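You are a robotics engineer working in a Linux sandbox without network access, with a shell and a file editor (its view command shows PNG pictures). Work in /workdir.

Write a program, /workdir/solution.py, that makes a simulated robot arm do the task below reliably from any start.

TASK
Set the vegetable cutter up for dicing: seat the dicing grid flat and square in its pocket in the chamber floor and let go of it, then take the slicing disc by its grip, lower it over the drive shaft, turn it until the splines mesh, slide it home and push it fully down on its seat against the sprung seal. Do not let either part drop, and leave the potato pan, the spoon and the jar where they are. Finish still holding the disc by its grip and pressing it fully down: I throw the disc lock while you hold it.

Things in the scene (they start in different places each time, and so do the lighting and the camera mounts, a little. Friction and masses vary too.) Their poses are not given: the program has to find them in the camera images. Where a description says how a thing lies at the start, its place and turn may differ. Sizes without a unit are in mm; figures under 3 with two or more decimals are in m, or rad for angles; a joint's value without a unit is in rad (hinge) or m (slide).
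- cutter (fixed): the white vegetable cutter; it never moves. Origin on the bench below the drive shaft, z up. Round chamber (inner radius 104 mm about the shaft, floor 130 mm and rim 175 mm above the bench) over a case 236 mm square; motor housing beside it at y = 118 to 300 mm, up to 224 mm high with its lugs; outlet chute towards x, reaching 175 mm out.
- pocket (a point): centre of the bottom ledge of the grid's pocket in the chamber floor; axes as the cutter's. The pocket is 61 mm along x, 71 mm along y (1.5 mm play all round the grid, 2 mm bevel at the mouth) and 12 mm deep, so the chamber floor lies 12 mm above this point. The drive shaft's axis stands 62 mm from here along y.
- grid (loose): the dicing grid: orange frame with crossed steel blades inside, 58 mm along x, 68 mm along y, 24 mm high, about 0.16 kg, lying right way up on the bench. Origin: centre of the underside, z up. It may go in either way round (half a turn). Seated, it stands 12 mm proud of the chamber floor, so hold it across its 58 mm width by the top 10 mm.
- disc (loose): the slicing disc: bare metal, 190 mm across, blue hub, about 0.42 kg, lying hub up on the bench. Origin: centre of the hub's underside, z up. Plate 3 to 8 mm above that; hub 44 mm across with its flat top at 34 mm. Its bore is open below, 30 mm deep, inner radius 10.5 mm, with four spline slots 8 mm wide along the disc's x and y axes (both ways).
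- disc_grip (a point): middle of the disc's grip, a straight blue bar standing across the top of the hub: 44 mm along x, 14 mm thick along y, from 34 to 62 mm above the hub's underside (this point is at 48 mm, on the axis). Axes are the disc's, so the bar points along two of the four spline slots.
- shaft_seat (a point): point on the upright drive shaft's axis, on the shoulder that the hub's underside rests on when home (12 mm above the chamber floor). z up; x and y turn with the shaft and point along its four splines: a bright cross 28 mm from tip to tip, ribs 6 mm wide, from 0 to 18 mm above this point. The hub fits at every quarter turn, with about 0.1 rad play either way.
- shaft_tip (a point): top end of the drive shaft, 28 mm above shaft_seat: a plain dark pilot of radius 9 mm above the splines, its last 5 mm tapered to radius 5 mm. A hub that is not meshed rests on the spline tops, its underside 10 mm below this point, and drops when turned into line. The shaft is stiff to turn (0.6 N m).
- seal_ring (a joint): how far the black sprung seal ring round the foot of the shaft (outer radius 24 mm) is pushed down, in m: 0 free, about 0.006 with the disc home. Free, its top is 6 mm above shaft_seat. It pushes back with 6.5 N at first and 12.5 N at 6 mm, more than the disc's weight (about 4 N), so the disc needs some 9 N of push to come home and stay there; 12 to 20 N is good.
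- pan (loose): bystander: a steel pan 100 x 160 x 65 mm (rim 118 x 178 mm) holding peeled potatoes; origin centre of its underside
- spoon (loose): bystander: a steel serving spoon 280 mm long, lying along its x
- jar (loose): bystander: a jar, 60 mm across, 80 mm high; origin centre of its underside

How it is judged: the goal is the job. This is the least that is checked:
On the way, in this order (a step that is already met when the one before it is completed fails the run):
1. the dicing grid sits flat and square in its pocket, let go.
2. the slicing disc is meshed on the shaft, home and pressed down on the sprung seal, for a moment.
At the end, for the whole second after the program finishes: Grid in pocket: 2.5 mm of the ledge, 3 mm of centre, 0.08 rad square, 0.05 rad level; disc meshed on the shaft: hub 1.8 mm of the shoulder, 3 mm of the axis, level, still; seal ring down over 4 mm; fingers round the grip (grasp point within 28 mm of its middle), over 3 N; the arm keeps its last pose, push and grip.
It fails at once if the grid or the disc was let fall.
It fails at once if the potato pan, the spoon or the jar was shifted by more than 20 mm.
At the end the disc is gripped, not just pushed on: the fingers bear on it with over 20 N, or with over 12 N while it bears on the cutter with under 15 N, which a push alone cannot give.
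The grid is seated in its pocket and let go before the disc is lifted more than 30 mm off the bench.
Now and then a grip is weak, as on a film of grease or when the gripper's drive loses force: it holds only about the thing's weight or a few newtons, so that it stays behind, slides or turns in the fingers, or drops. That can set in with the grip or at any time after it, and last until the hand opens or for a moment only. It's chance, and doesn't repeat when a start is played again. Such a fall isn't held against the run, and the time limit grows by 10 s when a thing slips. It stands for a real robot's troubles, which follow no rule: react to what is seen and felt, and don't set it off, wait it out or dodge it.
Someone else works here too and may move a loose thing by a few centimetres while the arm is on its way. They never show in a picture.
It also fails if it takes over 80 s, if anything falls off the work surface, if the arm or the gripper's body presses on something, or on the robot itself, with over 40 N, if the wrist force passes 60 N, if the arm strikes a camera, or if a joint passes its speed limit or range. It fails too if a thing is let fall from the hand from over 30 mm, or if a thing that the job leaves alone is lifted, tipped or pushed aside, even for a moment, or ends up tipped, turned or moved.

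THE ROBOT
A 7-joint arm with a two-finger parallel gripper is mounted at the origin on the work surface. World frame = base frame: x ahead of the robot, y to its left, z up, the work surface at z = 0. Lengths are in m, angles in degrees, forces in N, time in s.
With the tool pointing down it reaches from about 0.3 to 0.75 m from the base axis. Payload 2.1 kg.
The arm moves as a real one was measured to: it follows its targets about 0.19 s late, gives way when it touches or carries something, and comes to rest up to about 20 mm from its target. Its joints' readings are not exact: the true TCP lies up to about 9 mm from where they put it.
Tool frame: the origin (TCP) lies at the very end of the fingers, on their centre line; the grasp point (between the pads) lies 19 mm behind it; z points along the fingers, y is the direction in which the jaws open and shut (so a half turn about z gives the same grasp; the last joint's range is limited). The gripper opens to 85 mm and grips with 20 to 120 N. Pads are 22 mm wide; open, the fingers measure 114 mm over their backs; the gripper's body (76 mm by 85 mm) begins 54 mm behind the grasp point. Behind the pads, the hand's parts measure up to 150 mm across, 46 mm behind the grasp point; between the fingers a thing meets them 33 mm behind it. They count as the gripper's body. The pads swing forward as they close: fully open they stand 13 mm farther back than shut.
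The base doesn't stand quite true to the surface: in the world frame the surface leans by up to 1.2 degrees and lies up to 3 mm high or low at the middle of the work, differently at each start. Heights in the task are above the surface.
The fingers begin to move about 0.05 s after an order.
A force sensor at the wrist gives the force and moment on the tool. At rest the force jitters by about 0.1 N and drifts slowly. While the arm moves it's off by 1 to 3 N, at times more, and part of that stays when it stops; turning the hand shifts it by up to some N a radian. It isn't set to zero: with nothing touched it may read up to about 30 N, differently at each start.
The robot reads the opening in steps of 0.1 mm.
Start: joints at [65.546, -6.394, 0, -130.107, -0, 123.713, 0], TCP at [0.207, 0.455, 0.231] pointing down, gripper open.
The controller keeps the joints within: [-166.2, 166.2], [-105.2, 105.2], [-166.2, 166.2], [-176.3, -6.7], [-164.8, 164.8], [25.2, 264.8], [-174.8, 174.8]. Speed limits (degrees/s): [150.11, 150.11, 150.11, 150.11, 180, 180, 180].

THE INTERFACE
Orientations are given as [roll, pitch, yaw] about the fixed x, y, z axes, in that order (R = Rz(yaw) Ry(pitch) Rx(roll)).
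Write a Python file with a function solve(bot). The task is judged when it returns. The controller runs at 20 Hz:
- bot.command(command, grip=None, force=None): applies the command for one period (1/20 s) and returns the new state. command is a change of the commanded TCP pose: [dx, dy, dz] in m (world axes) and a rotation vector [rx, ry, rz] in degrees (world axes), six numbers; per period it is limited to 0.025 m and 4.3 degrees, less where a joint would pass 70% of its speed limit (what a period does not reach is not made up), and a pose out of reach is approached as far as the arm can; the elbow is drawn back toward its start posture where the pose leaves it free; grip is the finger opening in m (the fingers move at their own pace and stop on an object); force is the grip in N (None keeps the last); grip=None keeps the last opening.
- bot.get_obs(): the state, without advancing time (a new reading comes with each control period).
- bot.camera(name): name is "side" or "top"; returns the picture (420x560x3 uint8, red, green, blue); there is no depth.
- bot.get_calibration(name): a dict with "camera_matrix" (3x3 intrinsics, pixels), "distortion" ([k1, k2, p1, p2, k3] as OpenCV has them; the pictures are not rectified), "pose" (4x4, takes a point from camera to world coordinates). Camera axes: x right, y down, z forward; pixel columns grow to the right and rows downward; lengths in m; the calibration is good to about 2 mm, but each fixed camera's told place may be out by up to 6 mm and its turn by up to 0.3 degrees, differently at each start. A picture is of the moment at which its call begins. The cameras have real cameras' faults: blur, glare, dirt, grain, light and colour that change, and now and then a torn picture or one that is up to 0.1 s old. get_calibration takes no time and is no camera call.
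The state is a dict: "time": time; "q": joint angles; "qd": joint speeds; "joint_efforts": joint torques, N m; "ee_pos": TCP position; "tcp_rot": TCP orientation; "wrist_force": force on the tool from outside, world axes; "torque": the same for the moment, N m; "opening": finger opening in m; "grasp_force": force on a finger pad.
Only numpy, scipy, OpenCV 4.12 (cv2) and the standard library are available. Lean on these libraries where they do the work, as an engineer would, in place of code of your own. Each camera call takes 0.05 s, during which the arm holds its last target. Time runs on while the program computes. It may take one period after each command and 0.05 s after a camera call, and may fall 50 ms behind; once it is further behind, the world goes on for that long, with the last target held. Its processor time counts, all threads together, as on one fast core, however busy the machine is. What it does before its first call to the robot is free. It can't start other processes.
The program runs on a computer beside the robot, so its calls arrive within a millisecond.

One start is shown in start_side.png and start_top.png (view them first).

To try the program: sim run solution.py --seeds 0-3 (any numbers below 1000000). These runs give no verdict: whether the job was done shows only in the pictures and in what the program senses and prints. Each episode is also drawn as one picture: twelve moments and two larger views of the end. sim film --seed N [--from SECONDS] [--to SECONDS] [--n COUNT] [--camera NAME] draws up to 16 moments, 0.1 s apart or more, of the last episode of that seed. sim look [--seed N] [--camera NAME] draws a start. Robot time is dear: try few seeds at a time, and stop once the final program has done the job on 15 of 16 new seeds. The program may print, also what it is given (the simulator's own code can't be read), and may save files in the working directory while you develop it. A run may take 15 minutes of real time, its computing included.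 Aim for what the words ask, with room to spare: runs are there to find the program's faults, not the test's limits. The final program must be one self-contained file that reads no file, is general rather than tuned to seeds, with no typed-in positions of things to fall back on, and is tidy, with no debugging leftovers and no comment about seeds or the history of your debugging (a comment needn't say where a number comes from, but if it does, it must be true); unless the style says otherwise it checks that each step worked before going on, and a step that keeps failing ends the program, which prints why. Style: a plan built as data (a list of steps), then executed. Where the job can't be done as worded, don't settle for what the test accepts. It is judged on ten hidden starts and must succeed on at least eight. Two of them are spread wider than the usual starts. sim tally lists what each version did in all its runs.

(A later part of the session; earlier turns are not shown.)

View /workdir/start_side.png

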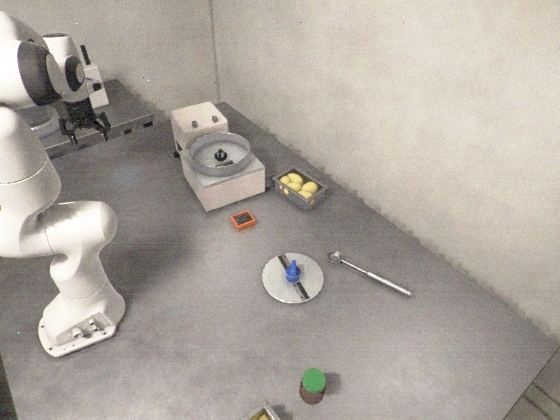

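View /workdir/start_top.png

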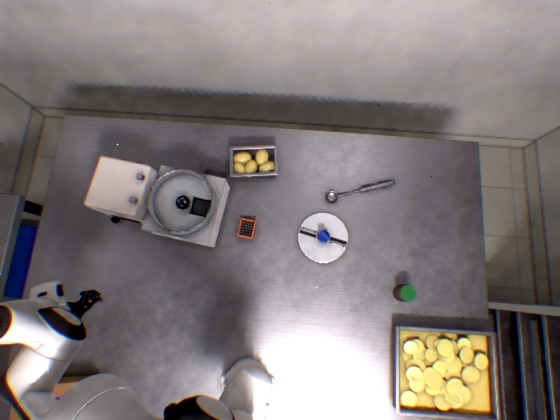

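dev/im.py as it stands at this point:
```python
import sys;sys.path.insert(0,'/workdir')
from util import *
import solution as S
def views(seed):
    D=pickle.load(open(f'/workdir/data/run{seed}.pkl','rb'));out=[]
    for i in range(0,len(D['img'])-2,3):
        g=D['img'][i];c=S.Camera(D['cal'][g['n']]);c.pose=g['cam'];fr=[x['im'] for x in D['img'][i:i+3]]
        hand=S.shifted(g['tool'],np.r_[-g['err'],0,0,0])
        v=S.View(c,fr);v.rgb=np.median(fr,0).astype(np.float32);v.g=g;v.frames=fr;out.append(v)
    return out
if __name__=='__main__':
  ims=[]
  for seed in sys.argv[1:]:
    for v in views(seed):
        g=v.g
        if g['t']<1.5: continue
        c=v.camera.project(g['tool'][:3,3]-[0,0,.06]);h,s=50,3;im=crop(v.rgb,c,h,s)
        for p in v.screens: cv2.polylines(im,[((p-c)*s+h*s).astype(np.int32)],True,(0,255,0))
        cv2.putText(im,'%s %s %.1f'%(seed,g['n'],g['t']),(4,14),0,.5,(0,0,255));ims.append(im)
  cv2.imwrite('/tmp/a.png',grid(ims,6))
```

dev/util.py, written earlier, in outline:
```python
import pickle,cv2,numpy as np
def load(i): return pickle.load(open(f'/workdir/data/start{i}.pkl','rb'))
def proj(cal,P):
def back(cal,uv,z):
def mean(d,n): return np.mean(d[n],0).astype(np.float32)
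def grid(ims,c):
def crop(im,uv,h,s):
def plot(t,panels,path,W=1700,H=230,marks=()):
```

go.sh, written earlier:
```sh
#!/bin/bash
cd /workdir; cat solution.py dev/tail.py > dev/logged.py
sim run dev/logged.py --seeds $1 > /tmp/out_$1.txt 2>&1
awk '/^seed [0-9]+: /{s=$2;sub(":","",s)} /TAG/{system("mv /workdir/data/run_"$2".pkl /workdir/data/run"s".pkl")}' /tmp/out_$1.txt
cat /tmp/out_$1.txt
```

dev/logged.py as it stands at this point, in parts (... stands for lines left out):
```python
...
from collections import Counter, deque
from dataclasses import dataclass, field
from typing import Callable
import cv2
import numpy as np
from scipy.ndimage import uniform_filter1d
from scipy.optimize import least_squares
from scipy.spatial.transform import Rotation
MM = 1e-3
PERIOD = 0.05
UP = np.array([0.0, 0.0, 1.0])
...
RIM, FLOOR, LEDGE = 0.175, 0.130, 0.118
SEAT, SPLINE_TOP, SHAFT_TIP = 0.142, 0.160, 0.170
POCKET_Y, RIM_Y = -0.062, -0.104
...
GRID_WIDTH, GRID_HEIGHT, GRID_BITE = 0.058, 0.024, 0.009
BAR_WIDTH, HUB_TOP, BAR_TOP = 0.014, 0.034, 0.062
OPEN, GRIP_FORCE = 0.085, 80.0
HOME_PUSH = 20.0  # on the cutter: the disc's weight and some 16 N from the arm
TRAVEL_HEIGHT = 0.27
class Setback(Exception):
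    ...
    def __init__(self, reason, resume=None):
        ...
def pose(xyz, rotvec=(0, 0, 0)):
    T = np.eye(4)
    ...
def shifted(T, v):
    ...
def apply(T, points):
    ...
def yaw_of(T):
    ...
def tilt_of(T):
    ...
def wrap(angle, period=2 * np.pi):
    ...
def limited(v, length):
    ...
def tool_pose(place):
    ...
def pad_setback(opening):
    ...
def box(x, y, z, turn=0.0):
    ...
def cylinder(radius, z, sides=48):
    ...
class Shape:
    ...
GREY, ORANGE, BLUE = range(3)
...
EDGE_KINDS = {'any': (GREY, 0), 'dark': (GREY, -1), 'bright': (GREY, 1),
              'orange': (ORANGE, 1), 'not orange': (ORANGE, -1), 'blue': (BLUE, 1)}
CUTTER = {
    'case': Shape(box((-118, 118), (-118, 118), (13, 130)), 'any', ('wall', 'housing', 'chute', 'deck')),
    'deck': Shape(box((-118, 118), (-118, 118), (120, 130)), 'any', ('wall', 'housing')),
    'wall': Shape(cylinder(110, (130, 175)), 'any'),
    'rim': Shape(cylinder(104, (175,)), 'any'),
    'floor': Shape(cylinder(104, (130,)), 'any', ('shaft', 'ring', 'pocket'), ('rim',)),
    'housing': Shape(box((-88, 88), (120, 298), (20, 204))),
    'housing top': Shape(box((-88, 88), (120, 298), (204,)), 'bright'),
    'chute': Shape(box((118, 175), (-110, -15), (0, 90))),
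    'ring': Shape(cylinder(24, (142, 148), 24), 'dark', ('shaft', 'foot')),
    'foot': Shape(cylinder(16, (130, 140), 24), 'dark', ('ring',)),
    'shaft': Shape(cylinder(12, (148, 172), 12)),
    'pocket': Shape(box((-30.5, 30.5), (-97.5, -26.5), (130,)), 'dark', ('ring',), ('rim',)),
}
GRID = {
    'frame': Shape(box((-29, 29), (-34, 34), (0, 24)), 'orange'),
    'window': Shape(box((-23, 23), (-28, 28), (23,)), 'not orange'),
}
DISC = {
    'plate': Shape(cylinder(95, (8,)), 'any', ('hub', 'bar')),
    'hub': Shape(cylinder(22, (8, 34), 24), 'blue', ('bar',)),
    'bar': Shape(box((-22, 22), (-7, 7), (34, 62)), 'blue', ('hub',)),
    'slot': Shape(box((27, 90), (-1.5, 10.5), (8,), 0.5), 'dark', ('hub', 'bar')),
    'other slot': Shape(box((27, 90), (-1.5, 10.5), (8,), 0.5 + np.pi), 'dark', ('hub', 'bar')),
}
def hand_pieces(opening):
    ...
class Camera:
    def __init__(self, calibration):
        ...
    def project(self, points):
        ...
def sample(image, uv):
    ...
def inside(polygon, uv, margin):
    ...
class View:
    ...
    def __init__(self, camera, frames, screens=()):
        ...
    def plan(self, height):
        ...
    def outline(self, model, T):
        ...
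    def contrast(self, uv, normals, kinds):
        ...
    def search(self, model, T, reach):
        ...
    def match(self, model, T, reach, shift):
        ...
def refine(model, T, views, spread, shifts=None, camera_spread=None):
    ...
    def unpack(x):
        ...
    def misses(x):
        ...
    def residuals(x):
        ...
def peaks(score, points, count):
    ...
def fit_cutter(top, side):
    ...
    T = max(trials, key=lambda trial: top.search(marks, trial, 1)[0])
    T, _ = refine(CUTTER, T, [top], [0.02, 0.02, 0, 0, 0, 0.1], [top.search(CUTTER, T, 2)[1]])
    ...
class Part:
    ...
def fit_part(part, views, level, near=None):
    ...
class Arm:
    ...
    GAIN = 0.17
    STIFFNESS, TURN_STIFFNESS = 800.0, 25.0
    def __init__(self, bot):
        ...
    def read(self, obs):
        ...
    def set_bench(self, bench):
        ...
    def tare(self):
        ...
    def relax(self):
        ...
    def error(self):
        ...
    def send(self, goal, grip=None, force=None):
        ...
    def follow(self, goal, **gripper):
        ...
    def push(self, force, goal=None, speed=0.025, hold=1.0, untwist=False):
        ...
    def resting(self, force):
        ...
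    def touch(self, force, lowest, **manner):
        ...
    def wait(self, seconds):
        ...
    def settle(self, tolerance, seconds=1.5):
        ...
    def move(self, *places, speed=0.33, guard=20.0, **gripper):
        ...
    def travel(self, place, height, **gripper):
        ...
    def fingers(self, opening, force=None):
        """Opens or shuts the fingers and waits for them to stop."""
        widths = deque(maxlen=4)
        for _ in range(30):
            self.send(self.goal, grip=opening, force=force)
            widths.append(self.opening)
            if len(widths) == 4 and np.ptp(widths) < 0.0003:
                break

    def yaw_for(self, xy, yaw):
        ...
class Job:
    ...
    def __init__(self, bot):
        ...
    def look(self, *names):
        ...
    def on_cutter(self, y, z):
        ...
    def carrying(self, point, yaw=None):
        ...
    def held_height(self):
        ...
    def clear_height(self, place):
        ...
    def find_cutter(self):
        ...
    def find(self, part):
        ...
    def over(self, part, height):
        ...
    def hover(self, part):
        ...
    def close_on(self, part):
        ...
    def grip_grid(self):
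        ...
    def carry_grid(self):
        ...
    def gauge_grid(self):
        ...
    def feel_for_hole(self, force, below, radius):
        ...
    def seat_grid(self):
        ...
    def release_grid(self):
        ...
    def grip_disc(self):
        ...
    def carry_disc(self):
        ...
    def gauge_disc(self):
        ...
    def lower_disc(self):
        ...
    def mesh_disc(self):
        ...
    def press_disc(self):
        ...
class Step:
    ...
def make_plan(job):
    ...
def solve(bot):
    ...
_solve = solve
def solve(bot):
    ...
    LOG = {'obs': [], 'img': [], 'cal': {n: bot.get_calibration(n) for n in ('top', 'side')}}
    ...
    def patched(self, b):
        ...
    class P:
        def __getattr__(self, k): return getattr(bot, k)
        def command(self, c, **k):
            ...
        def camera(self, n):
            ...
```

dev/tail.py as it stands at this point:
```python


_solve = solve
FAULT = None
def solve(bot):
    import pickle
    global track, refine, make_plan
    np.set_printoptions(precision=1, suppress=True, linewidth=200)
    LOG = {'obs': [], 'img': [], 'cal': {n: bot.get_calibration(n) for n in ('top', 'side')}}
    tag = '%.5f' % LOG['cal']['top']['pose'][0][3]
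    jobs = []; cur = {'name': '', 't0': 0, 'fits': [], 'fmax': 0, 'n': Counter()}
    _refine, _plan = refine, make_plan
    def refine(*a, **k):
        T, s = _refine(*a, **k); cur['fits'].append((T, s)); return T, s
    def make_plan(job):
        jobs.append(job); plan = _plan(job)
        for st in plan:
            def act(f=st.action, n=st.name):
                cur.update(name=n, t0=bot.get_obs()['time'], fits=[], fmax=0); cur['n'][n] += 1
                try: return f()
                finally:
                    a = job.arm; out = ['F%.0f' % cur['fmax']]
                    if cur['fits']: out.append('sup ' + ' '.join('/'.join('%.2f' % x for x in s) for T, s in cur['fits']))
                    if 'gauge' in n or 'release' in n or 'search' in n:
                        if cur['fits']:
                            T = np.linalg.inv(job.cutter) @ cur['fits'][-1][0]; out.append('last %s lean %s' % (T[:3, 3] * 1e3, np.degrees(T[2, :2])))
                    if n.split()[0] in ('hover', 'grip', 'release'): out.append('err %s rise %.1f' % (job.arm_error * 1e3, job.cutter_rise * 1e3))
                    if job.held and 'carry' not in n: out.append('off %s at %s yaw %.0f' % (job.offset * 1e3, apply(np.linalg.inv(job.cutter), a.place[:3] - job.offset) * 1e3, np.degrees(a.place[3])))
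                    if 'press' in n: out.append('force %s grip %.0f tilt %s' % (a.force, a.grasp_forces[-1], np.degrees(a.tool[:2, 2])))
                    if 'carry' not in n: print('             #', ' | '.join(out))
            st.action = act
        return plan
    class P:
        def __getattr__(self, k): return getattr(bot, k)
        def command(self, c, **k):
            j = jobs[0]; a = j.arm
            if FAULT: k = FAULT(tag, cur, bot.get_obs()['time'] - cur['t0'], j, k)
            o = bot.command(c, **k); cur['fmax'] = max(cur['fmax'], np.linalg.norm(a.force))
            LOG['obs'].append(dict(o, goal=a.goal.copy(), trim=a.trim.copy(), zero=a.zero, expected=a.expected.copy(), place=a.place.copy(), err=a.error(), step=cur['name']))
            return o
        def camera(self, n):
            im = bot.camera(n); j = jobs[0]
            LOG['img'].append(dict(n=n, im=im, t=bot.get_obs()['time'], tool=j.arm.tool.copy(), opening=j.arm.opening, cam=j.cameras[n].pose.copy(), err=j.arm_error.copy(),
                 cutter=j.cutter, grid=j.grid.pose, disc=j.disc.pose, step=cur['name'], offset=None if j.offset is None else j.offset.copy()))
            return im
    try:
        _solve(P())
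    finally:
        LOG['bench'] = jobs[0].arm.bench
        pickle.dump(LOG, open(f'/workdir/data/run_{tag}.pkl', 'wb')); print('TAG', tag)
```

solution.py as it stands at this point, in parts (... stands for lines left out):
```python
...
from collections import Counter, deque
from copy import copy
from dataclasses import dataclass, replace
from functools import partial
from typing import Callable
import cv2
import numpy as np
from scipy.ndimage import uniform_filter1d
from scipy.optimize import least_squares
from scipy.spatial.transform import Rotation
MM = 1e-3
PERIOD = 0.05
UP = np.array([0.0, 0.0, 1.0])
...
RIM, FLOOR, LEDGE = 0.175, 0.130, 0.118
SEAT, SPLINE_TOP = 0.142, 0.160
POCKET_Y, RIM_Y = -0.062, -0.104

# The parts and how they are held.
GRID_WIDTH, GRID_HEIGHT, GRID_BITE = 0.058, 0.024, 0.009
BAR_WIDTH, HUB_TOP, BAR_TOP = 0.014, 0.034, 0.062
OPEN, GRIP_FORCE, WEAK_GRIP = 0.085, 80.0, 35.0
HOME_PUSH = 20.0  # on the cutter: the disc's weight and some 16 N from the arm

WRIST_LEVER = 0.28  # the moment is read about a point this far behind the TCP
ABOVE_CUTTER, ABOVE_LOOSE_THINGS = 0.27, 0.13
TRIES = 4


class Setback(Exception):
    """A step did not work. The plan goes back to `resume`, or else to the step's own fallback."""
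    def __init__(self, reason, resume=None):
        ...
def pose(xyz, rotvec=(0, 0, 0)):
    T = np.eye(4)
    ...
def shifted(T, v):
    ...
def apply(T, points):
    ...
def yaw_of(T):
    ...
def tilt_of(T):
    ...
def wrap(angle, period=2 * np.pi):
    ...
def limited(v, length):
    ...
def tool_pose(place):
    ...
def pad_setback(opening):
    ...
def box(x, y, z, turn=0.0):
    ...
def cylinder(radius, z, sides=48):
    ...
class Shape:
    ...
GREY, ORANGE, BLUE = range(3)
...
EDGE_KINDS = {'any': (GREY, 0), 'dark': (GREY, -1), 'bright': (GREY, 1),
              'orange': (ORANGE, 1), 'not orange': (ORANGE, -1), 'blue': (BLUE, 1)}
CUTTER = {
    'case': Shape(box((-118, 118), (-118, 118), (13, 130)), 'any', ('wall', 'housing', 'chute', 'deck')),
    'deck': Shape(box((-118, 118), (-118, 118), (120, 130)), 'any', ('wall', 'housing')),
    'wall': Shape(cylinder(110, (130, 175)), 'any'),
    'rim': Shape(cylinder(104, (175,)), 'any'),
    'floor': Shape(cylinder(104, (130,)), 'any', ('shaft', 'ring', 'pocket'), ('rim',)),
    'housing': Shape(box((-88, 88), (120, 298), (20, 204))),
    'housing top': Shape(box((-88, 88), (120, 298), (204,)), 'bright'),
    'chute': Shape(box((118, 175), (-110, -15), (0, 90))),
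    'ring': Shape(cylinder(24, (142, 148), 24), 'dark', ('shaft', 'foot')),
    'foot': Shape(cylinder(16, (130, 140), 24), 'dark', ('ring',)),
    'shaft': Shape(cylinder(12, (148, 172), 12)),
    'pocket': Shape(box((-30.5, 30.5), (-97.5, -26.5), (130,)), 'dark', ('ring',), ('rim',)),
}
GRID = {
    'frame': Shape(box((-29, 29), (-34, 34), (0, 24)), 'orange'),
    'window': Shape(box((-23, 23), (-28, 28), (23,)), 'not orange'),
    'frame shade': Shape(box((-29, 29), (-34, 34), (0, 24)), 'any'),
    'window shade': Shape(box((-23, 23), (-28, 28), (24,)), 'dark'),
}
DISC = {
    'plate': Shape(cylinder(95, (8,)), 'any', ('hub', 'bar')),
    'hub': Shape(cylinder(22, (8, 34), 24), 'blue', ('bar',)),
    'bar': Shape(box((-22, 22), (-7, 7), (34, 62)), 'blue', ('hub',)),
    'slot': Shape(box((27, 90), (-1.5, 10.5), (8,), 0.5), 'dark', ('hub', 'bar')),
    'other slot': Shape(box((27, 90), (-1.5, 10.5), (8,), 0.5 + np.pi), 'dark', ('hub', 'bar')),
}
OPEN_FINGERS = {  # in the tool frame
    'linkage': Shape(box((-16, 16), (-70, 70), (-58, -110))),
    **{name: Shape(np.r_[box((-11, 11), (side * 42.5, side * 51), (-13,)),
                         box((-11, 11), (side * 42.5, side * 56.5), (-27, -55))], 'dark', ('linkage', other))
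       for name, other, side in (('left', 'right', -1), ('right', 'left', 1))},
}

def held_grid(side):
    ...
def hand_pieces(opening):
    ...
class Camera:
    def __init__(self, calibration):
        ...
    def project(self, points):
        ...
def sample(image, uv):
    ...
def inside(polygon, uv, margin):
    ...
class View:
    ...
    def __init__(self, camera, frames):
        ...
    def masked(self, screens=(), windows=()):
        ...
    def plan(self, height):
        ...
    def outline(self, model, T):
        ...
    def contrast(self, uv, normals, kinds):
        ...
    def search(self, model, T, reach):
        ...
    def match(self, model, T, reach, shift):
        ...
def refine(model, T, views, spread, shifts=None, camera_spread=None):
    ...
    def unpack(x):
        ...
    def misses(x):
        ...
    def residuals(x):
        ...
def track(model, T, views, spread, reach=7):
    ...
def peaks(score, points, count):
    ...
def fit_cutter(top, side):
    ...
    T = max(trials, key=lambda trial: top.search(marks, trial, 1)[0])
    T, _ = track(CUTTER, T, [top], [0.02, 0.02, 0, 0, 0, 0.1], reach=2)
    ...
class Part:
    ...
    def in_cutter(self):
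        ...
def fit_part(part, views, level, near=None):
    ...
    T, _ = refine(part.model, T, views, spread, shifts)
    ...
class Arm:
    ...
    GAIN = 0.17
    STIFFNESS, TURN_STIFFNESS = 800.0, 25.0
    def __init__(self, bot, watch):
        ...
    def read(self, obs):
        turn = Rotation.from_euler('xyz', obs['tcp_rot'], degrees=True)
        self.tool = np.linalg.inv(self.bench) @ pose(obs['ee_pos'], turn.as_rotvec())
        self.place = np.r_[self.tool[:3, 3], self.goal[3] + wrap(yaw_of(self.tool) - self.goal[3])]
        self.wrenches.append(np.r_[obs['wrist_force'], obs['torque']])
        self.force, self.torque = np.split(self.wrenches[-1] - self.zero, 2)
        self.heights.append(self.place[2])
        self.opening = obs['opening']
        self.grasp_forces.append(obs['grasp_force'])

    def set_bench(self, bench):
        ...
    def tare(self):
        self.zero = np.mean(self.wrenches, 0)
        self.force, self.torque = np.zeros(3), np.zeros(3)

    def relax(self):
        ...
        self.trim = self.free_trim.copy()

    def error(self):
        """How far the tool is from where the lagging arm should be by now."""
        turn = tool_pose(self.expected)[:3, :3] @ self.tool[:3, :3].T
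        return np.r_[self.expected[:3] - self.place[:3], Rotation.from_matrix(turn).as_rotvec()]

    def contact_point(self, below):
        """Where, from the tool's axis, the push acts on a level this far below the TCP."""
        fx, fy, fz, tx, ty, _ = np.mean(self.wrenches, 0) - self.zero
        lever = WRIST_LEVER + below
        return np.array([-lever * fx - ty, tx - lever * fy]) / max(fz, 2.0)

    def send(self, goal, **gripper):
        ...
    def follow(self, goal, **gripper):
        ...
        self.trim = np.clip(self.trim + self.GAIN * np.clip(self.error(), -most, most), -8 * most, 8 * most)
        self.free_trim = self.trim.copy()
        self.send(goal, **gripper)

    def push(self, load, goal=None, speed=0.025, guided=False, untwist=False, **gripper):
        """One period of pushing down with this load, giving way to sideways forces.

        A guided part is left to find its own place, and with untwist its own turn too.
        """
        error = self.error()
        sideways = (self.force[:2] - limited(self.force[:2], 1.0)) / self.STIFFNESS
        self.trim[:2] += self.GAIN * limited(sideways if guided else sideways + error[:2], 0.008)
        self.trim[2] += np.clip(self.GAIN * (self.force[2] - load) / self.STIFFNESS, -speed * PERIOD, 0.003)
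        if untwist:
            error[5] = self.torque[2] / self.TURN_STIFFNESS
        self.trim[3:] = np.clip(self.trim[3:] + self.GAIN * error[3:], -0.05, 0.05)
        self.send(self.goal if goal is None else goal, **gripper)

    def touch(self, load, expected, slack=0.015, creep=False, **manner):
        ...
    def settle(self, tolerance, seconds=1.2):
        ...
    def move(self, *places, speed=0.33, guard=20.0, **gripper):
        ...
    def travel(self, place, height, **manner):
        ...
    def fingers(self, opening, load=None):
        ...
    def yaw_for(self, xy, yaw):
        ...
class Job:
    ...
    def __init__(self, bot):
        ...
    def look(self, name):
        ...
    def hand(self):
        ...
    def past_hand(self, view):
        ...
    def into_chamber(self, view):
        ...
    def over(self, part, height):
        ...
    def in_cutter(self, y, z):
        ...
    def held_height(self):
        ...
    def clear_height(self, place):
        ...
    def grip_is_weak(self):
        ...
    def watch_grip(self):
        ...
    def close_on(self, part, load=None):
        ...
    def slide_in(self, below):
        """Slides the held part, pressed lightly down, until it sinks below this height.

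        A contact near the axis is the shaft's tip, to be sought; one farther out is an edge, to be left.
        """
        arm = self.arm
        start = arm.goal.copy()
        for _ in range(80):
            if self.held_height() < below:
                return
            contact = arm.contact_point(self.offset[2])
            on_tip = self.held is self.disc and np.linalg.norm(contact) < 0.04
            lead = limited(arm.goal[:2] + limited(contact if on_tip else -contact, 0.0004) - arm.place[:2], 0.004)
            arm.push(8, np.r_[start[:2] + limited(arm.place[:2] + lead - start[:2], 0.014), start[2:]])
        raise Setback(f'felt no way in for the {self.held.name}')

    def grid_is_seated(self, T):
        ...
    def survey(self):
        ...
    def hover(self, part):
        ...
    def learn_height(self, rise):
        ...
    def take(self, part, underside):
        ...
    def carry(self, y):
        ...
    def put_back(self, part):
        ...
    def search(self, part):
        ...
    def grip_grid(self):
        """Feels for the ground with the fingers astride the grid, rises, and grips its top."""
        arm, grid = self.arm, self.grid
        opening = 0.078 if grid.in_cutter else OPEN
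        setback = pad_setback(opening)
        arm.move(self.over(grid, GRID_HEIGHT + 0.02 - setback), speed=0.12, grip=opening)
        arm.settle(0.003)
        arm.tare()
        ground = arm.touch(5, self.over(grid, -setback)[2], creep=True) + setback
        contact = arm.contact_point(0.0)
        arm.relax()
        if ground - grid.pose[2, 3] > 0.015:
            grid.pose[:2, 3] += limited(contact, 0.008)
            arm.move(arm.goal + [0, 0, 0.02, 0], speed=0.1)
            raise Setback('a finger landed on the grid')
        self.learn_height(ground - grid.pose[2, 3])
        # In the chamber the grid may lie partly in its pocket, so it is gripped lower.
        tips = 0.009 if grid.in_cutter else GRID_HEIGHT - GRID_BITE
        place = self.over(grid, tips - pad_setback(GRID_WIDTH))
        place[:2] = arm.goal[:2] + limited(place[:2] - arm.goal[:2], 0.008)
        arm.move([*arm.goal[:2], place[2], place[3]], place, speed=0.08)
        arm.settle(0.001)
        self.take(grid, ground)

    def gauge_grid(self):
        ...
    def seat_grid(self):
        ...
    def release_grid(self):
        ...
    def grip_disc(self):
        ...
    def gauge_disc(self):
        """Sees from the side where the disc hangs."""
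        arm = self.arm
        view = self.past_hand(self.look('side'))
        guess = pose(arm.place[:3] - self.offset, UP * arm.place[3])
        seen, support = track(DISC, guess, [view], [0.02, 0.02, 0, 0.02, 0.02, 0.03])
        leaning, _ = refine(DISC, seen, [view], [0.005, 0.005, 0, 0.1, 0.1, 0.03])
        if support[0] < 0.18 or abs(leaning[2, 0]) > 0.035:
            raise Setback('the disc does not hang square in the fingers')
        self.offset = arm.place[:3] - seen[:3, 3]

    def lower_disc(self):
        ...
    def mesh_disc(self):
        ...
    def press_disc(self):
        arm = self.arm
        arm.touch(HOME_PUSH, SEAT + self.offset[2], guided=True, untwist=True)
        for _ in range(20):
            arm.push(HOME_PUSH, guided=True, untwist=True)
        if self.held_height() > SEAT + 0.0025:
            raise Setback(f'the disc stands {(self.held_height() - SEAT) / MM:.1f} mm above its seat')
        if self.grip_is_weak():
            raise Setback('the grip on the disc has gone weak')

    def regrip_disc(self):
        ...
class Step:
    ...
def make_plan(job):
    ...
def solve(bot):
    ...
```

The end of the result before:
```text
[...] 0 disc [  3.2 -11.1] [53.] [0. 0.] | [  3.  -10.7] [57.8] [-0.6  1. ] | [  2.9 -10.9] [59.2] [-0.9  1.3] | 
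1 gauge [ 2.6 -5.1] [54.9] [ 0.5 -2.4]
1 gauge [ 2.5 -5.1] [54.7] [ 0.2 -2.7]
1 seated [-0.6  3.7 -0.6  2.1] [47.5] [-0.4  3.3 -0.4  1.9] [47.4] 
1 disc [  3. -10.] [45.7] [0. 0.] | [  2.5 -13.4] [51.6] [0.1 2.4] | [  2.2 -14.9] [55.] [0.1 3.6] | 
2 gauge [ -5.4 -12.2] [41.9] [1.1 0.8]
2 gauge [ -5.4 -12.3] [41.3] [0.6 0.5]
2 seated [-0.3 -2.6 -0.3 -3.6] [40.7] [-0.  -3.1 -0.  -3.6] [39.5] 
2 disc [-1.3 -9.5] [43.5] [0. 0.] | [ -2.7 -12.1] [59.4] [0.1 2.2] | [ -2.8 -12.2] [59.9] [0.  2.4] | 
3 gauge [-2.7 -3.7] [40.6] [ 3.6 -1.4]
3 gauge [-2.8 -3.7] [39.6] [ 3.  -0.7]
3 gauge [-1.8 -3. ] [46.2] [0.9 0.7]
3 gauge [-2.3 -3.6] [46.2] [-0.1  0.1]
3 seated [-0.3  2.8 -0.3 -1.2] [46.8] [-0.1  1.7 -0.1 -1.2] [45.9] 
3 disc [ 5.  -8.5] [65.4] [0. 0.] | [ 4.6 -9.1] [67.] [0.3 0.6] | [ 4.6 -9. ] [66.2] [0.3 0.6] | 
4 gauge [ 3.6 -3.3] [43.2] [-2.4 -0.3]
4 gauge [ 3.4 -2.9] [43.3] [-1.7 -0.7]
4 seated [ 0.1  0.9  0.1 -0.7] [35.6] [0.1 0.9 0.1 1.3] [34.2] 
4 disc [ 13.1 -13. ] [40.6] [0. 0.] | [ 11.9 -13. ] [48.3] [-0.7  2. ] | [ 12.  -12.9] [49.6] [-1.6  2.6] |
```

```bash
cd /workdir/dev; cat > t12.py <<'E'
from im import *
from solution import *
np.set_printoptions(precision=1,suppress=True,linewidth=170)
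ims=[]
for seed in range(5):
    for v in views(seed):
        g=v.g;tool=g['tool']
        if g['n']=='side' and g['opening']<.02:
            hand=shifted(tool,np.r_[-g['err'],0,0,0]);w=v.masked([apply(hand,p) for p in hand_pieces(g['opening'])])
            guess=pose(tool[:3,3]-g['err']-UP*.035,UP*yaw_of(tool));print(seed,'disc',end=' ')
            thick=Shape(cylinder(95,(3,8)),'any',('hub','bar'))
            for k,M in enumerate((DISC,dict(DISC,plate=thick),dict(DISC,e=thick))):
              for sp in(0,.1):
                T,s=track(M,guess,[w],[.02,.02,0,sp,sp,.03]);print((tool[:2,3]-T[:2,3])*1e3,s*100,np.degrees(T[2,1:2]),end=' | ')
                if k==1 and sp==0: ims.append(overlay(w,[(M,T)],T[:3,3],36,8))
            print()
    L=pickle.load(open(f'../data/run{seed}.pkl','rb'))['obs'][-8:];f=np.mean([np.r_[l['wrist_force'],l['torque']]-l['zero'] for l in L],0)
    print('   final CoP',np.array([-.315*f[0]-f[4],f[3]-.315*f[1]])/f[2]*1e3,np.degrees(L[-1]['err'][3:]))
cv2.imwrite('/tmp/a.png',grid(ims,3))
E
python3 t12.py
```

View /tmp/a.png

```text
0 disc [  3.2 -11.1] [53.] [0.] | [  2.9 -10.9] [59.2] [1.3] | [  0.2 -12.8] [66.6] [0.] | [  1.4 -12.3] [70.] [-0.3] | [  1.9 -12.1] [53.3] [0.] | [  1.8 -11.8] [55.6] [0.1] | 
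   final CoP [-15.6 -40.5] [-0.4  1.1 -1.6]
1 disc [  3. -10.] [45.7] [0.] | [  2.2 -14.9] [55.] [3.6] | [ -0.3 -15.3] [51.3] [0.] | [  0.6 -16.8] [59.7] [2.6] | [  1.5 -13.5] [38.2] [0.] | [  1.3 -16.1] [46.6] [3.3] | 
   final CoP [-26.8 -16.1] [-0.1  0.8 -1.6]
2 disc [-1.3 -9.5] [43.5] [0.] | [ -2.8 -12.2] [59.9] [2.4] | [ -4.3 -13.9] [56.6] [0.] | [ -4.5 -14.6] [62.1] [1.1] | [ -3.5 -13.6] [45.9] [0.] | [ -3.8 -13.4] [53.] [1.8] | 
   final CoP [-15.  -32.3] [-0.3  0.8 -1.4]
3 disc [ 5.  -8.5] [65.4] [0.] | [ 4.6 -9. ] [66.2] [0.6] | [  2.6 -11.8] [64.7] [0.] | [  2.9 -11.5] [67.5] [-0.9] | [  3.8 -10.2] [61.4] [0.] | [  3.7 -10.3] [62.2] [-0.3] | 
   final CoP [  7.1 -42.3] [-0.   0.7 -1.2]
4 disc [ 13.1 -13. ] [40.6] [0.] | [ 12.  -12.9] [49.6] [2.6] | [ 10.1 -14.3] [51.6] [0.] | [ 10.6 -14. ] [56.6] [0.9] | [ 10.1 -14.8] [43.4] [0.] | [  9.6 -14.2] [48.4] [0.7] | 
   final CoP [  3.2 -31.6] [-0.   0.1 -1.2]
```

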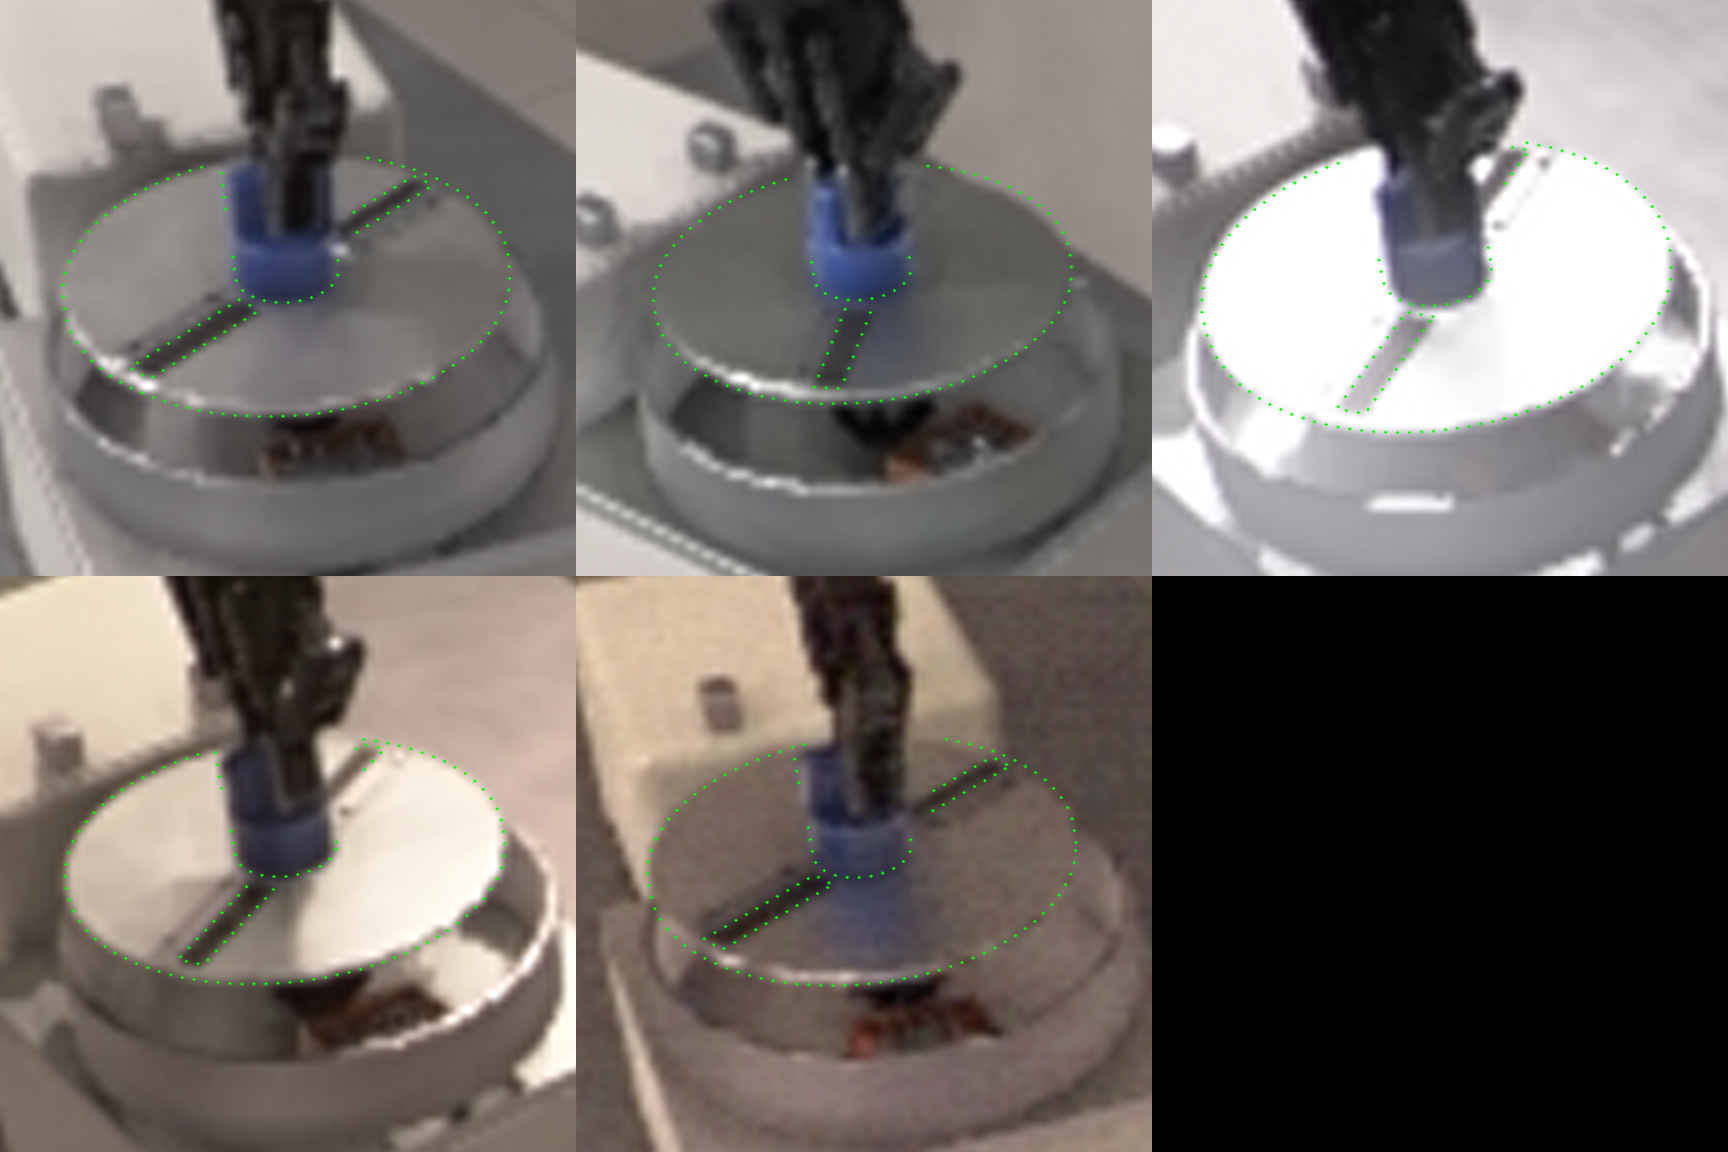

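```bash
cd /workdir/dev; python3 - <<'E'
from util import *
np.set_printoptions(precision=1,suppress=True,linewidth=170)
for seed in(0,1,4):
    L=pickle.load(open(f'../data/run{seed}.pkl','rb'))['obs'];A=lambda k:np.array([l[k] for l in L]);t=A('time');w=np.c_[A('wrist_force'),A('torque')]-A('zero');P=A('place');E=A('err')
    print(seed)
    for t0 in np.arange(t[-1]-(6 if seed==1 else 4.5),t[-1]-.1,.3):
        m=(t>t0)&(t<t0+.3);f=w[m].mean(0);rz=-.315
        print(round(t0,1),(P[m].mean(0)[:3]-P[-1,:3])*1e3,round(np.degrees(P[m,3].mean())),'M',np.array([rz*f[0]-f[4],f[3]+rz*f[1]])*1e3,'F',f[:3],'rot',np.degrees(E[m].mean(0)[3:]))
E
```

```text
0
37.9 [ 1.5 -0.9 29.4] -17 M [ 8.  -5.4] F [ 0.  -0.   0.3] rot [0.  0.  0.5]
38.2 [ 1.  -1.6 21.8] -17 M [-28.   -2.8] F [-0.3 -0.1  2.3] rot [0.  0.  0.3]
38.5 [ 1.3 -1.7 18.1] -17 M [-34.9 -59.1] F [-0.6 -0.1  3.3] rot [-0.   0.1 -0. ]
38.8 [ 1.7 -1.6 18. ] -17 M [-46.9 -70. ] F [-1.  -0.3  5.5] rot [-0.   0.2 -0.1]
39.1 [ 2.3 -1.3 17.9] -14 M [  14.9 -102.5] F [-1.7 -0.1  7.8] rot [-0.1  0.4 -0.6]
39.4 [ 2.5 -1.  17.7] -7 M [-83.3 -35.4] F [-1.7 -0.   9. ] rot [-0.2  0.4 -0.5]
39.7 [ 2.7 -0.9 17.5] 1 M [-117.1   66.1] F [-1.3 -0.3  8.8] rot [-0.2  0.5 -0.4]
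40.0 [ 2.8 -0.7 16.9] 8 M [-53.6 -78.3] F [-0.7  0.1  5.9] rot [-0.2  0.6 -0.4]
40.3 [ 0.4 -0.6  8.2] 14 M [  18.8 -220.5] F [0.1 0.5 4.4] rot [-0.2  0.4 -0.9]
40.6 [ 0.3 -0.5  5.3] 15 M [  22.6 -270.1] F [-0.6  0.3  7.3] rot [-0.3  0.4 -1.7]
40.9 [ 0.2 -0.5  3.8] 14 M [  18.3 -274.5] F [-0.9  0.2  9. ] rot [-0.3  0.5 -1.7]
41.2 [ 0.2 -0.5  1.3] 14 M [ -95.  -402.8] F [-1.6  0.4 12.6] rot [-0.4  0.7 -1.7]
41.5 [ 0.2 -0.3  0.4] 14 M [ -60.4 -758.7] F [-3.   0.3 17.3] rot [-0.4  0.7 -1.6]
41.8 [ 0.2 -0.1  0. ] 14 M [-113.8 -874.4] F [-3.3 -0.2 20. ] rot [-0.4  0.8 -1.6]
42.1 [ 0.1 -0.  -0. ] 14 M [-309.9 -803. ] F [-2.  -0.1 19.9] rot [-0.4  1.  -1.6]
1
38.9 [-3.7  2.7 34.1] 13 M [59.2 -9.1] F [-0.2 -0.   0. ] rot [ 0.   0.1 -0. ]
39.2 [-3.9  1.4 29.5] 13 M [98.9 -3.6] F [-0.4 -0.1  0. ] rot [0. 0. 0.]
39.5 [-3.1  2.3 22.8] 13 M [43.1 59.4] F [-0.3 -0.3  0.8] rot [0. 0. 0.]
39.8 [-1.8  3.4 18.4] 13 M [73.6 48.1] F [-0.9 -0.4  3.3] rot [-0.   0.1 -0. ]
40.1 [-1.5  3.4 18.3] 13 M [94.2 45.7] F [-1.4 -0.5  5.2] rot [-0.1  0.1 -0. ]
40.4 [-1.2  3.5 18.3] 16 M [10.2 77.4] F [-1.  -0.9  6.9] rot [-0.1  0.2 -0.5]
40.7 [-1.   3.6 18.2] 22 M [22.2 -8.5] F [-0.8 -0.8  8.3] rot [-0.1  0.2  0. ]
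41.0 [-1.   3.6 18.2] 30 M [-25.9 -36. ] F [-0.8 -0.9  8.9] rot [-0.1  0.2  0.2]
41.3 [-0.8  3.1 18.2] 37 M [-47.   15.9] F [-0.9 -1.5  9.5] rot [-0.3  0.2  0.1]
41.6 [-0.7  2.7 18.1] 45 M [ 8.9 -8. ] F [-0.8 -1.5  9. ] rot [-0.4  0.1  0.1]
41.9 [-0.6  2.5 18.1] 52 M [-25.8 -27.9] F [-0.3 -1.3  9.3] rot [-0.2  0.2  0. ]
42.2 [-0.4  2.2 18. ] 60 M [-169.1  -21.2] F [ 0.5 -1.2  9.3] rot [-0.1  0.2 -0. ]
42.5 [-0.2  1.9 18. ] 68 M [-131.2  -54.5] F [ 0.2 -1.1  9.3] rot [-0.1  0.2 -0. ]
42.8 [ 0.4  1.9 17.8] 75 M [-183.8    6.3] F [ 0.6 -1.2  8.8] rot [-0.1  0.2  0. ]
43.1 [ 1.   1.8 17.2] 83 M [ -62.1 -119.9] F [ 0.9 -0.8  6.3] rot [-0. -0.  0.]
43.4 [0.7 0.2 7.2] 88 M [ 49.2 -74.1] F [ 0.5 -0.4  5.4] rot [ 0.3 -0.7 -0.9]
43.7 [1.1 0.  4.4] 88 M [41.8 17.1] F [-2.1 -0.9  8.4] rot [ 0.4 -0.9 -1.9]
44.0 [0.9 0.  1.4] 88 M [ 33.4 -26.8] F [-3.3 -1.3 12.1] rot [ 0.3 -0.7 -1.9]
44.3 [0.4 0.1 0.1] 88 M [-338.3 -234.5] F [-1.8 -0.6 15.2] rot [ 0.   0.3 -1.8]
44.6 [0.  0.  0.1] 88 M [-471.4 -290.6] F [-0.8 -0.3 17.5] rot [-0.1  0.8 -1.7]
4
38.1 [-1.3 -2.6 45.6] -15 M [45.4 17. ] F [-0.2 -0.1  0.2] rot [0.  0.2 0.6]
38.4 [-2.6 -3.3 39.8] -15 M [ 68.  -20.4] F [-0.2  0.   0.4] rot [-0.1  0.1 -0. ]
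38.7 [-0.7 -2.9 34. ] -15 M [151.5 -23.6] F [-0.4  0.1  0.1] rot [-0.1  0.1 -0.1]
39.0 [ 1.2 -1.8 25.3] -15 M [ 59.5 -50.6] F [-0.2  0.2  0.3] rot [-0.  -0.  -0.1]
39.3 [ 2.8 -1.  18.7] -15 M [-20.4 -35.2] F [-1.1 -0.4  2.9] rot [-0.  -0.1 -0.1]
39.6 [ 3.  -0.9 17. ] -15 M [-66.2  11.1] F [-2.  -0.9  6.3] rot [ 0.  -0.1 -0.1]
39.9 [ 3.  -0.8 16.9] -13 M [-28.   50.6] F [-2.2 -0.6  7.6] rot [-0.1  0.  -0.2]
40.2 [ 2.6 -0.7 15.4] -7 M [-18.5  49.5] F [-0.8  0.5  3.4] rot [-0.2  0.2  0.2]
40.5 [ 0.2 -0.7  7.1] -3 M [  8.3 -49.9] F [-0.2  0.5  4.7] rot [-0.3  0.2 -1. ]
40.8 [ 0.2 -0.6  6. ] -4 M [ 29.8 -70. ] F [-0.3  0.3  6.8] rot [-0.3  0.2 -1.3]
41.1 [ 0.2 -0.5  4.1] -4 M [ 52.  -72.7] F [-0.5 -0.1  8.8] rot [-0.3  0.2 -1.2]
41.4 [ 0.2 -0.4  1.4] -4 M [  52.3 -142.6] F [-1.1 -0.6 12.1] rot [-0.2  0.1 -1.2]
41.7 [ 0.2 -0.2  0.5] -4 M [  25.1 -403.8] F [-1.7 -0.8 16.1] rot [-0.1  0.1 -1.2]
42.0 [ 0.1 -0.   0.2] -4 M [  58.5 -584.1] F [-2.2 -0.9 18.8] rot [-0.1  0.1 -1.2]
42.3 [0. 0. 0.] -4 M [  62. -627.] F [-2.  -0.9 19.8] rot [-0.1  0.1 -1.2]
```

```bash
cd /workdir; python3 - <<'E'
s=open('solution.py').read()
def rep(a,b):
    global s
    assert s.count(a)==1,a
    s=s.replace(a,b)
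rep("WRIST_LEVER = 0.28  # the moment is read about a point this far behind the TCP","WRIST_LEVER = 0.305  # from the point about which the moment is read to about a held part's underside")
a=s.index("    def contact_point");b=s.index("    def send")
s=s[:a]+'''    @staticmethod
    def moment(wrench):
        """The moment about the tool's axis at a held part's underside."""
        return wrench[3:] + np.cross(UP * WRIST_LEVER, wrench[:3])

    def contact_point(self):
        """Where the push acts, as (x, y) from the tool's axis."""
        wrench = np.mean(self.wrenches, 0) - self.zero
        return np.cross(UP, self.moment(wrench))[:2] / max(wrench[2], 2.0)

'''+s[b:]
rep("self.force, self.torque = np.split(self.wrenches[-1] - self.zero, 2)","self.force = (self.wrenches[-1] - self.zero)[:3]")
rep("self.force, self.torque = np.zeros(3), np.zeros(3)","self.force = np.zeros(3)")
rep("A guided part is left to find its own place, and with untwist its own turn too.","A guided part is left to find its own place, and a bedding one its own turn and tilt too.")
rep("""        if untwist:
            error[5] = self.torque[2] / self.TURN_STIFFNESS
        self.trim[3:] = np.clip(self.trim[3:] + self.GAIN * error[3:], -0.05, 0.05)
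""","""        if bedding:
            error[3:] = limited(self.moment(self.wrenches[-1] - self.zero) / self.TURN_STIFFNESS, 0.02)
        self.trim[3:] = np.clip(self.trim[3:] + self.GAIN * error[3:], -0.08, 0.08)
""")
s=s.replace("untwist","bedding")
rep("arm.contact_point(self.offset[2])","arm.contact_point()");rep("arm.contact_point(0.0)","arm.contact_point()")
rep("for _ in range(20):\n            arm.push(HOME","for _ in range(30):\n            arm.push(HOME")
rep("OPEN_FINGERS = {","HELD_DISC = {**DISC, 'plate': replace(DISC['plate'], corners=cylinder(95, (3, 8)))}  # its lower edge shows\nOPEN_FINGERS = {")
rep("track(DISC, guess","track(HELD_DISC, guess");rep("refine(DISC, seen","refine(HELD_DISC, seen")
rep("< 0.0055","< 0.006")
rep("abs(leaning[2, 0]) > 0.035","abs(leaning[2, 0]) > 0.05")
open('solution.py','w').write(s)
E
sed -i "s/out.append('force %s grip %.0f tilt %s' % (a.force,/out.append('force %s cop %s grip %.0f tilt %s' % (a.force, a.contact_point()*1e3,/" dev/tail.py; time dev/go.sh 5-8
```

```text
seed 5: ran (52.24 s, 1.44 s of it while the program computed)
 peaks : {'wrist_N': 15.73, 'joint_speed': 0.41}
 0.0 s  survey the bench # F0 | sup 0.43 0.44/0.43 0.47/0.46 0.47/0.47 0.30/0.28 0.76/0.59 0.76/0.59 0.50/0.37
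 1.4 s  hover over the grid # F3 | sup 0.64 0.46 0.46 0.32 | err [-3.6 -6.8  0. ] rise 0.0
 7.5 s  grip the grid # F4 | err [-3.5 -6.7 -0.2] rise 7.5 | off [-3.5 -6.7 20.4] at [  69.  -701.7    0. ] yaw 77
 14.6 s  carry the grid
 19.2 s  gauge the grid # F5 | sup 0.53 0.52 | last [  -5.3 -100.5  175. ] lean [ 0.1 -1.2] | off [  1.9 -10.7  19.8] at [ -5.7 -99.4 175. ] yaw 82
 21.3 s  seat the grid # F16 | off [  1.9 -10.7  19.8] at [ -0.9 -57.8 118.1] yaw 82
 27.5 s  release the grid # F11 | sup 0.37 | last [ -1.1 -61.6 120.7] lean [1.3 0.6] | err [ -8.1 -15.5   7.3] rise 7.3
 30.7 s  hover over the disc # F3 | sup 0.69 0.66 0.66 0.43 | err [ -6.1 -10.    7.3] rise 7.3
 33.6 s  grip the disc # F5 | err [ -6.1 -10.    7.3] rise 7.3 | off [ -6.1 -10.   41.8] at [ -72.  -462.4   -1.6] yaw -24
 39.2 s  carry the disc
 43.7 s  gauge the disc # F0 | sup 0.68 0.68 | last [ -1.4  -1.2 197.7] lean [-0.6 -0.2] | off [ 0.4 -9.3 41.8] at [ -1.4  -1.1 197.7] yaw -8
 43.9 s  lower the disc # F7 | off [ 0.4 -9.3 41.8] at [  2.5   1.9 159.3] yaw -8
 46.1 s  mesh the disc # F9 | off [ 0.4 -9.3 41.8] at [  1.   1. 156.] yaw 40
 48.2 s  press the disc home # F20 | off [ 0.4 -9.3 41.8] at [  0.    1.3 140.8] yaw 42 | force [-1.1  0.2 19.6] cop [-5.3  6. ] grip 88 tilt [2.2 0.2]
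 The grid is seated and the disc is held home: throw the lock.
seed 6: ran (57.18 s, 1.78 s of it while the program computed)
 peaks : {'wrist_N': 16.98, 'joint_speed': 0.3}
 0.0 s  survey the bench # F0 | sup 0.44 0.49/0.41 0.36/0.44 0.35/0.44 0.25/0.26 0.51/0.58 0.51/0.58 0.41/0.39
 1.5 s  hover over the grid # F3 | sup 0.43 0.42 0.43 0.26 | err [-2.1 -7.4  0. ] rise 0.0
 5.6 s  grip the grid # F7 | err [ -3.9 -10.    3.8] rise 6.9 | off [ -3.9 -10.   19.2] at [ -50.8 -332.9    0. ] yaw 9
 12.2 s  carry the grid
 15.5 s  gauge the grid # F4 | sup 0.45 0.47 | last [ -3.3 -95.  175. ] lean [0.2 1.3] | off [ -0.7 -18.8  20. ] at [ -3.6 -95.9 175. ] yaw 85
 17.6 s  seat the grid # F9 | off [ -0.7 -18.8  20. ] at [  0.1 -61.  118. ] yaw 85
 22.3 s  release the grid # F9 | sup 0.37 | last [ -0.2 -61.9 120.3] lean [-0.4  0.5] | err [ -6.4 -14.6   7.8] rise 7.8
 25.6 s  hover over the disc # F3 | sup 0.71 0.66 0.66 0.41 | err [ -8.5 -11.7   7.8] rise 7.8
 28.9 s  grip the disc # F4 | err [ -8.5 -11.7   7.8] rise 7.8 | off [ -8.5 -11.7  43. ] at [ -98.8 -533.    -2.2] yaw 19
 33.7 s  carry the disc
 setback: the grip on the disc has gone weak
 33.9 s  put the disc back # F5
 36.0 s  hover over the disc
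 the disc lies 4 mm from where it was # F3 | sup 0.56 0.64 0.65 0.39 0.63 0.64 0.65 0.39 | err [ -9.2 -11.4   7.8] rise 7.8
 39.0 s  grip the disc # F8 | err [ -9.2 -11.4   7.8] rise 7.8 | off [ -9.2 -11.4  42.5] at [ -95.5 -537.2   -2.2] yaw 18
 44.3 s  carry the disc
 49.0 s  gauge the disc # F0 | sup 0.54 0.54 | last [  0.5  -0.6 197.3] lean [-0.8  0.5] | off [ -5.1 -14.6  42.5] at [  0.5  -0.6 197.3] yaw -5
 49.2 s  lower the disc # F6 | off [ -5.1 -14.6  42.5] at [  1.2   2.  159.6] yaw -5
 51.4 s  mesh the disc # F9 | off [ -5.1 -14.6  42.5] at [  1.5   0.4 156. ] yaw 37
 53.3 s  press the disc home # F21 | off [ -5.1 -14.6  42.5] at [ -0.4  -0.5 141.1] yaw 39 | force [-0.2  0.1 19.2] cop [-15.5  -0.9] grip 81 tilt [ 1.4 -0.4]
 The grid is seated and the disc is held home: throw the lock.
seed 7: ran (54.17 s, 1.37 s of it while the program computed)
 peaks : {'wrist_N': 16.54, 'joint_speed': 0.26}
 0.0 s  survey the bench # F0 | sup 0.48 0.51/0.43 0.45/0.36 0.45/0.36 0.24/0.22 0.61/0.42 0.61/0.43 0.46/0.25
 1.4 s  hover over the grid # F3 | sup 0.63 0.41 0.41 0.21 | err [ 1.1 -9.3  0. ] rise 0.0
 6.3 s  grip the grid # F9 | err [ -3.6 -13.9   7.9] rise 8.5 | off [ -3.6 -13.9  21.4] at [ 118.  -509.3    0. ] yaw 88
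 12.6 s  carry the grid
 16.7 s  gauge the grid # F5 | sup 0.48 0.46 | last [  -5.5 -103.1  175. ] lean [ 0.1 -1.7] | off [  2.5 -16.8  21.6] at [  -5.  -101.1  175. ] yaw 80
 18.9 s  seat the grid # F10 | off [  2.5 -16.8  21.6] at [ -0.7 -58.3 118.4] yaw 80
 25.1 s  release the grid # F13 | sup 0.41 | last [ -0.3 -61.8 121.3] lean [-0.1  0.6] | err [ -4.6 -15.8   9.3] rise 9.3
 28.4 s  hover over the disc # F3 | sup 0.67 0.54 0.54 0.35 | err [-9.8 -9.4  9.3] rise 9.3
 33.0 s  grip the disc # F9 | err [-9.8 -9.4  9.3] rise 9.3 | off [-9.8 -9.4 44.2] at [ -42.9 -775.2   -5.8] yaw 4
 38.9 s  carry the disc
 44.4 s  gauge the disc # F0 | sup 0.61 0.62 | last [ -5.5  -2.  195.4] lean [-0.1 -0.3] | off [ -0.  -10.9  44.2] at [ -5.6  -2.  195.4] yaw -10
 44.6 s  lower the disc # F7 | off [ -0.  -10.9  44.2] at [  0.1   1.3 158.9] yaw -10
 47.0 s  mesh the disc # F10 | off [ -0.  -10.9  44.2] at [  1.3  -2.9 155.9] yaw 60
 50.0 s  press the disc home # F21 | off [ -0.  -10.9  44.2] at [  0.7  -3.7 140.6] yaw 62 | force [-1.1 -0.2 20.6] cop [-13.1   1.9] grip 81 tilt [ 1.5 -0.8]
 The grid is seated and the disc is held home: throw the lock.
seed 8: ran (51.61 s, 3.41 s of it while the program computed)
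 peaks : {'wrist_N': 16.38, 'joint_speed': 0.32}; upsets: ['grid was moved 16 mm at 7.1 s']
 0.0 s  survey the bench # F0 | sup 0.41 0.49/0.42 0.53/0.43 0.53/0.43 0.28/0.26 0.77/0.68 0.77/0.69 0.51/0.40
 3.2 s  hover over the grid
 the grid lies 16 mm from where it was # F3 | sup 0.62 0.46 0.45 0.29 0.63 0.45 0.45 0.28 | err [-5.9 -2.5  0. ] rise 0.0
 10.2 s  grip the grid # F6 | err [-7.  -3.8  3.1] rise 5.6 | off [-7.  -3.8 17.7] at [-135.3 -534.     0. ] yaw 45
 17.9 s  carry the grid
 22.1 s  gauge the grid # F7 | sup 0.51 0.52 | last [ -3.5 -93.2 175. ] lean [0.2 1.3] | off [ -1.1 -12.8  17.8] at [ -3.7 -93.9 175. ] yaw 98
 24.1 s  seat the grid # F8 | off [ -1.1 -12.8  17.8] at [  1.  -58.5 118.1] yaw 98
 29.4 s  release the grid # F9 | sup 0.39 | last [ -1.  -61.3 121.3] lean [-0.2  0.4] | err [-8.7 -7.5  6.6] rise 6.6
 32.5 s  hover over the disc # F2 | sup 0.56 0.69 0.69 0.39 | err [-7.1 -7.4  6.6] rise 6.6
 35.1 s  grip the disc # F4 | err [-7.1 -7.4  6.6] rise 6.6 | off [-7.1 -7.4 41.5] at [ -40.7 -325.9   -1.2] yaw 31
 39.4 s  carry the disc
 43.3 s  gauge the disc # F0 | sup 0.58 0.59 | last [  1.    4.2 195.3] lean [-1.3  0.8] | off [-7.3 -9.4 41.5] at [  0.8   4.2 195.3] yaw 8
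 43.5 s  lower the disc # F11 | off [-7.3 -9.4 41.5] at [  1.8   1.1 159.4] yaw 8
 45.8 s  mesh the disc # F9 | off [-7.3 -9.4 41.5] at [  1.9  -2.4 155.3] yaw 42
 47.3 s  press the disc home # F20 | off [-7.3 -9.4 41.5] at [  1.5  -0.6 140.9] yaw 43 | force [-1.1 -0.6 20.3] cop [-11.5  -4. ] grip 81 tilt [ 1.2 -0.1]
 The grid is seated and the disc is held home: throw the lock.
seed 5 drawn, picture: /workdir/pics/film_26_5.png
seed 6 drawn, picture: /workdir/pics/film_26_6.png
seed 7 drawn, picture: /workdir/pics/film_26_7.png
seed 8 drawn, picture: /workdir/pics/film_26_8.png
4 run


real	3m21.448s
user	0m0.147s
sys	0m0.046s
```

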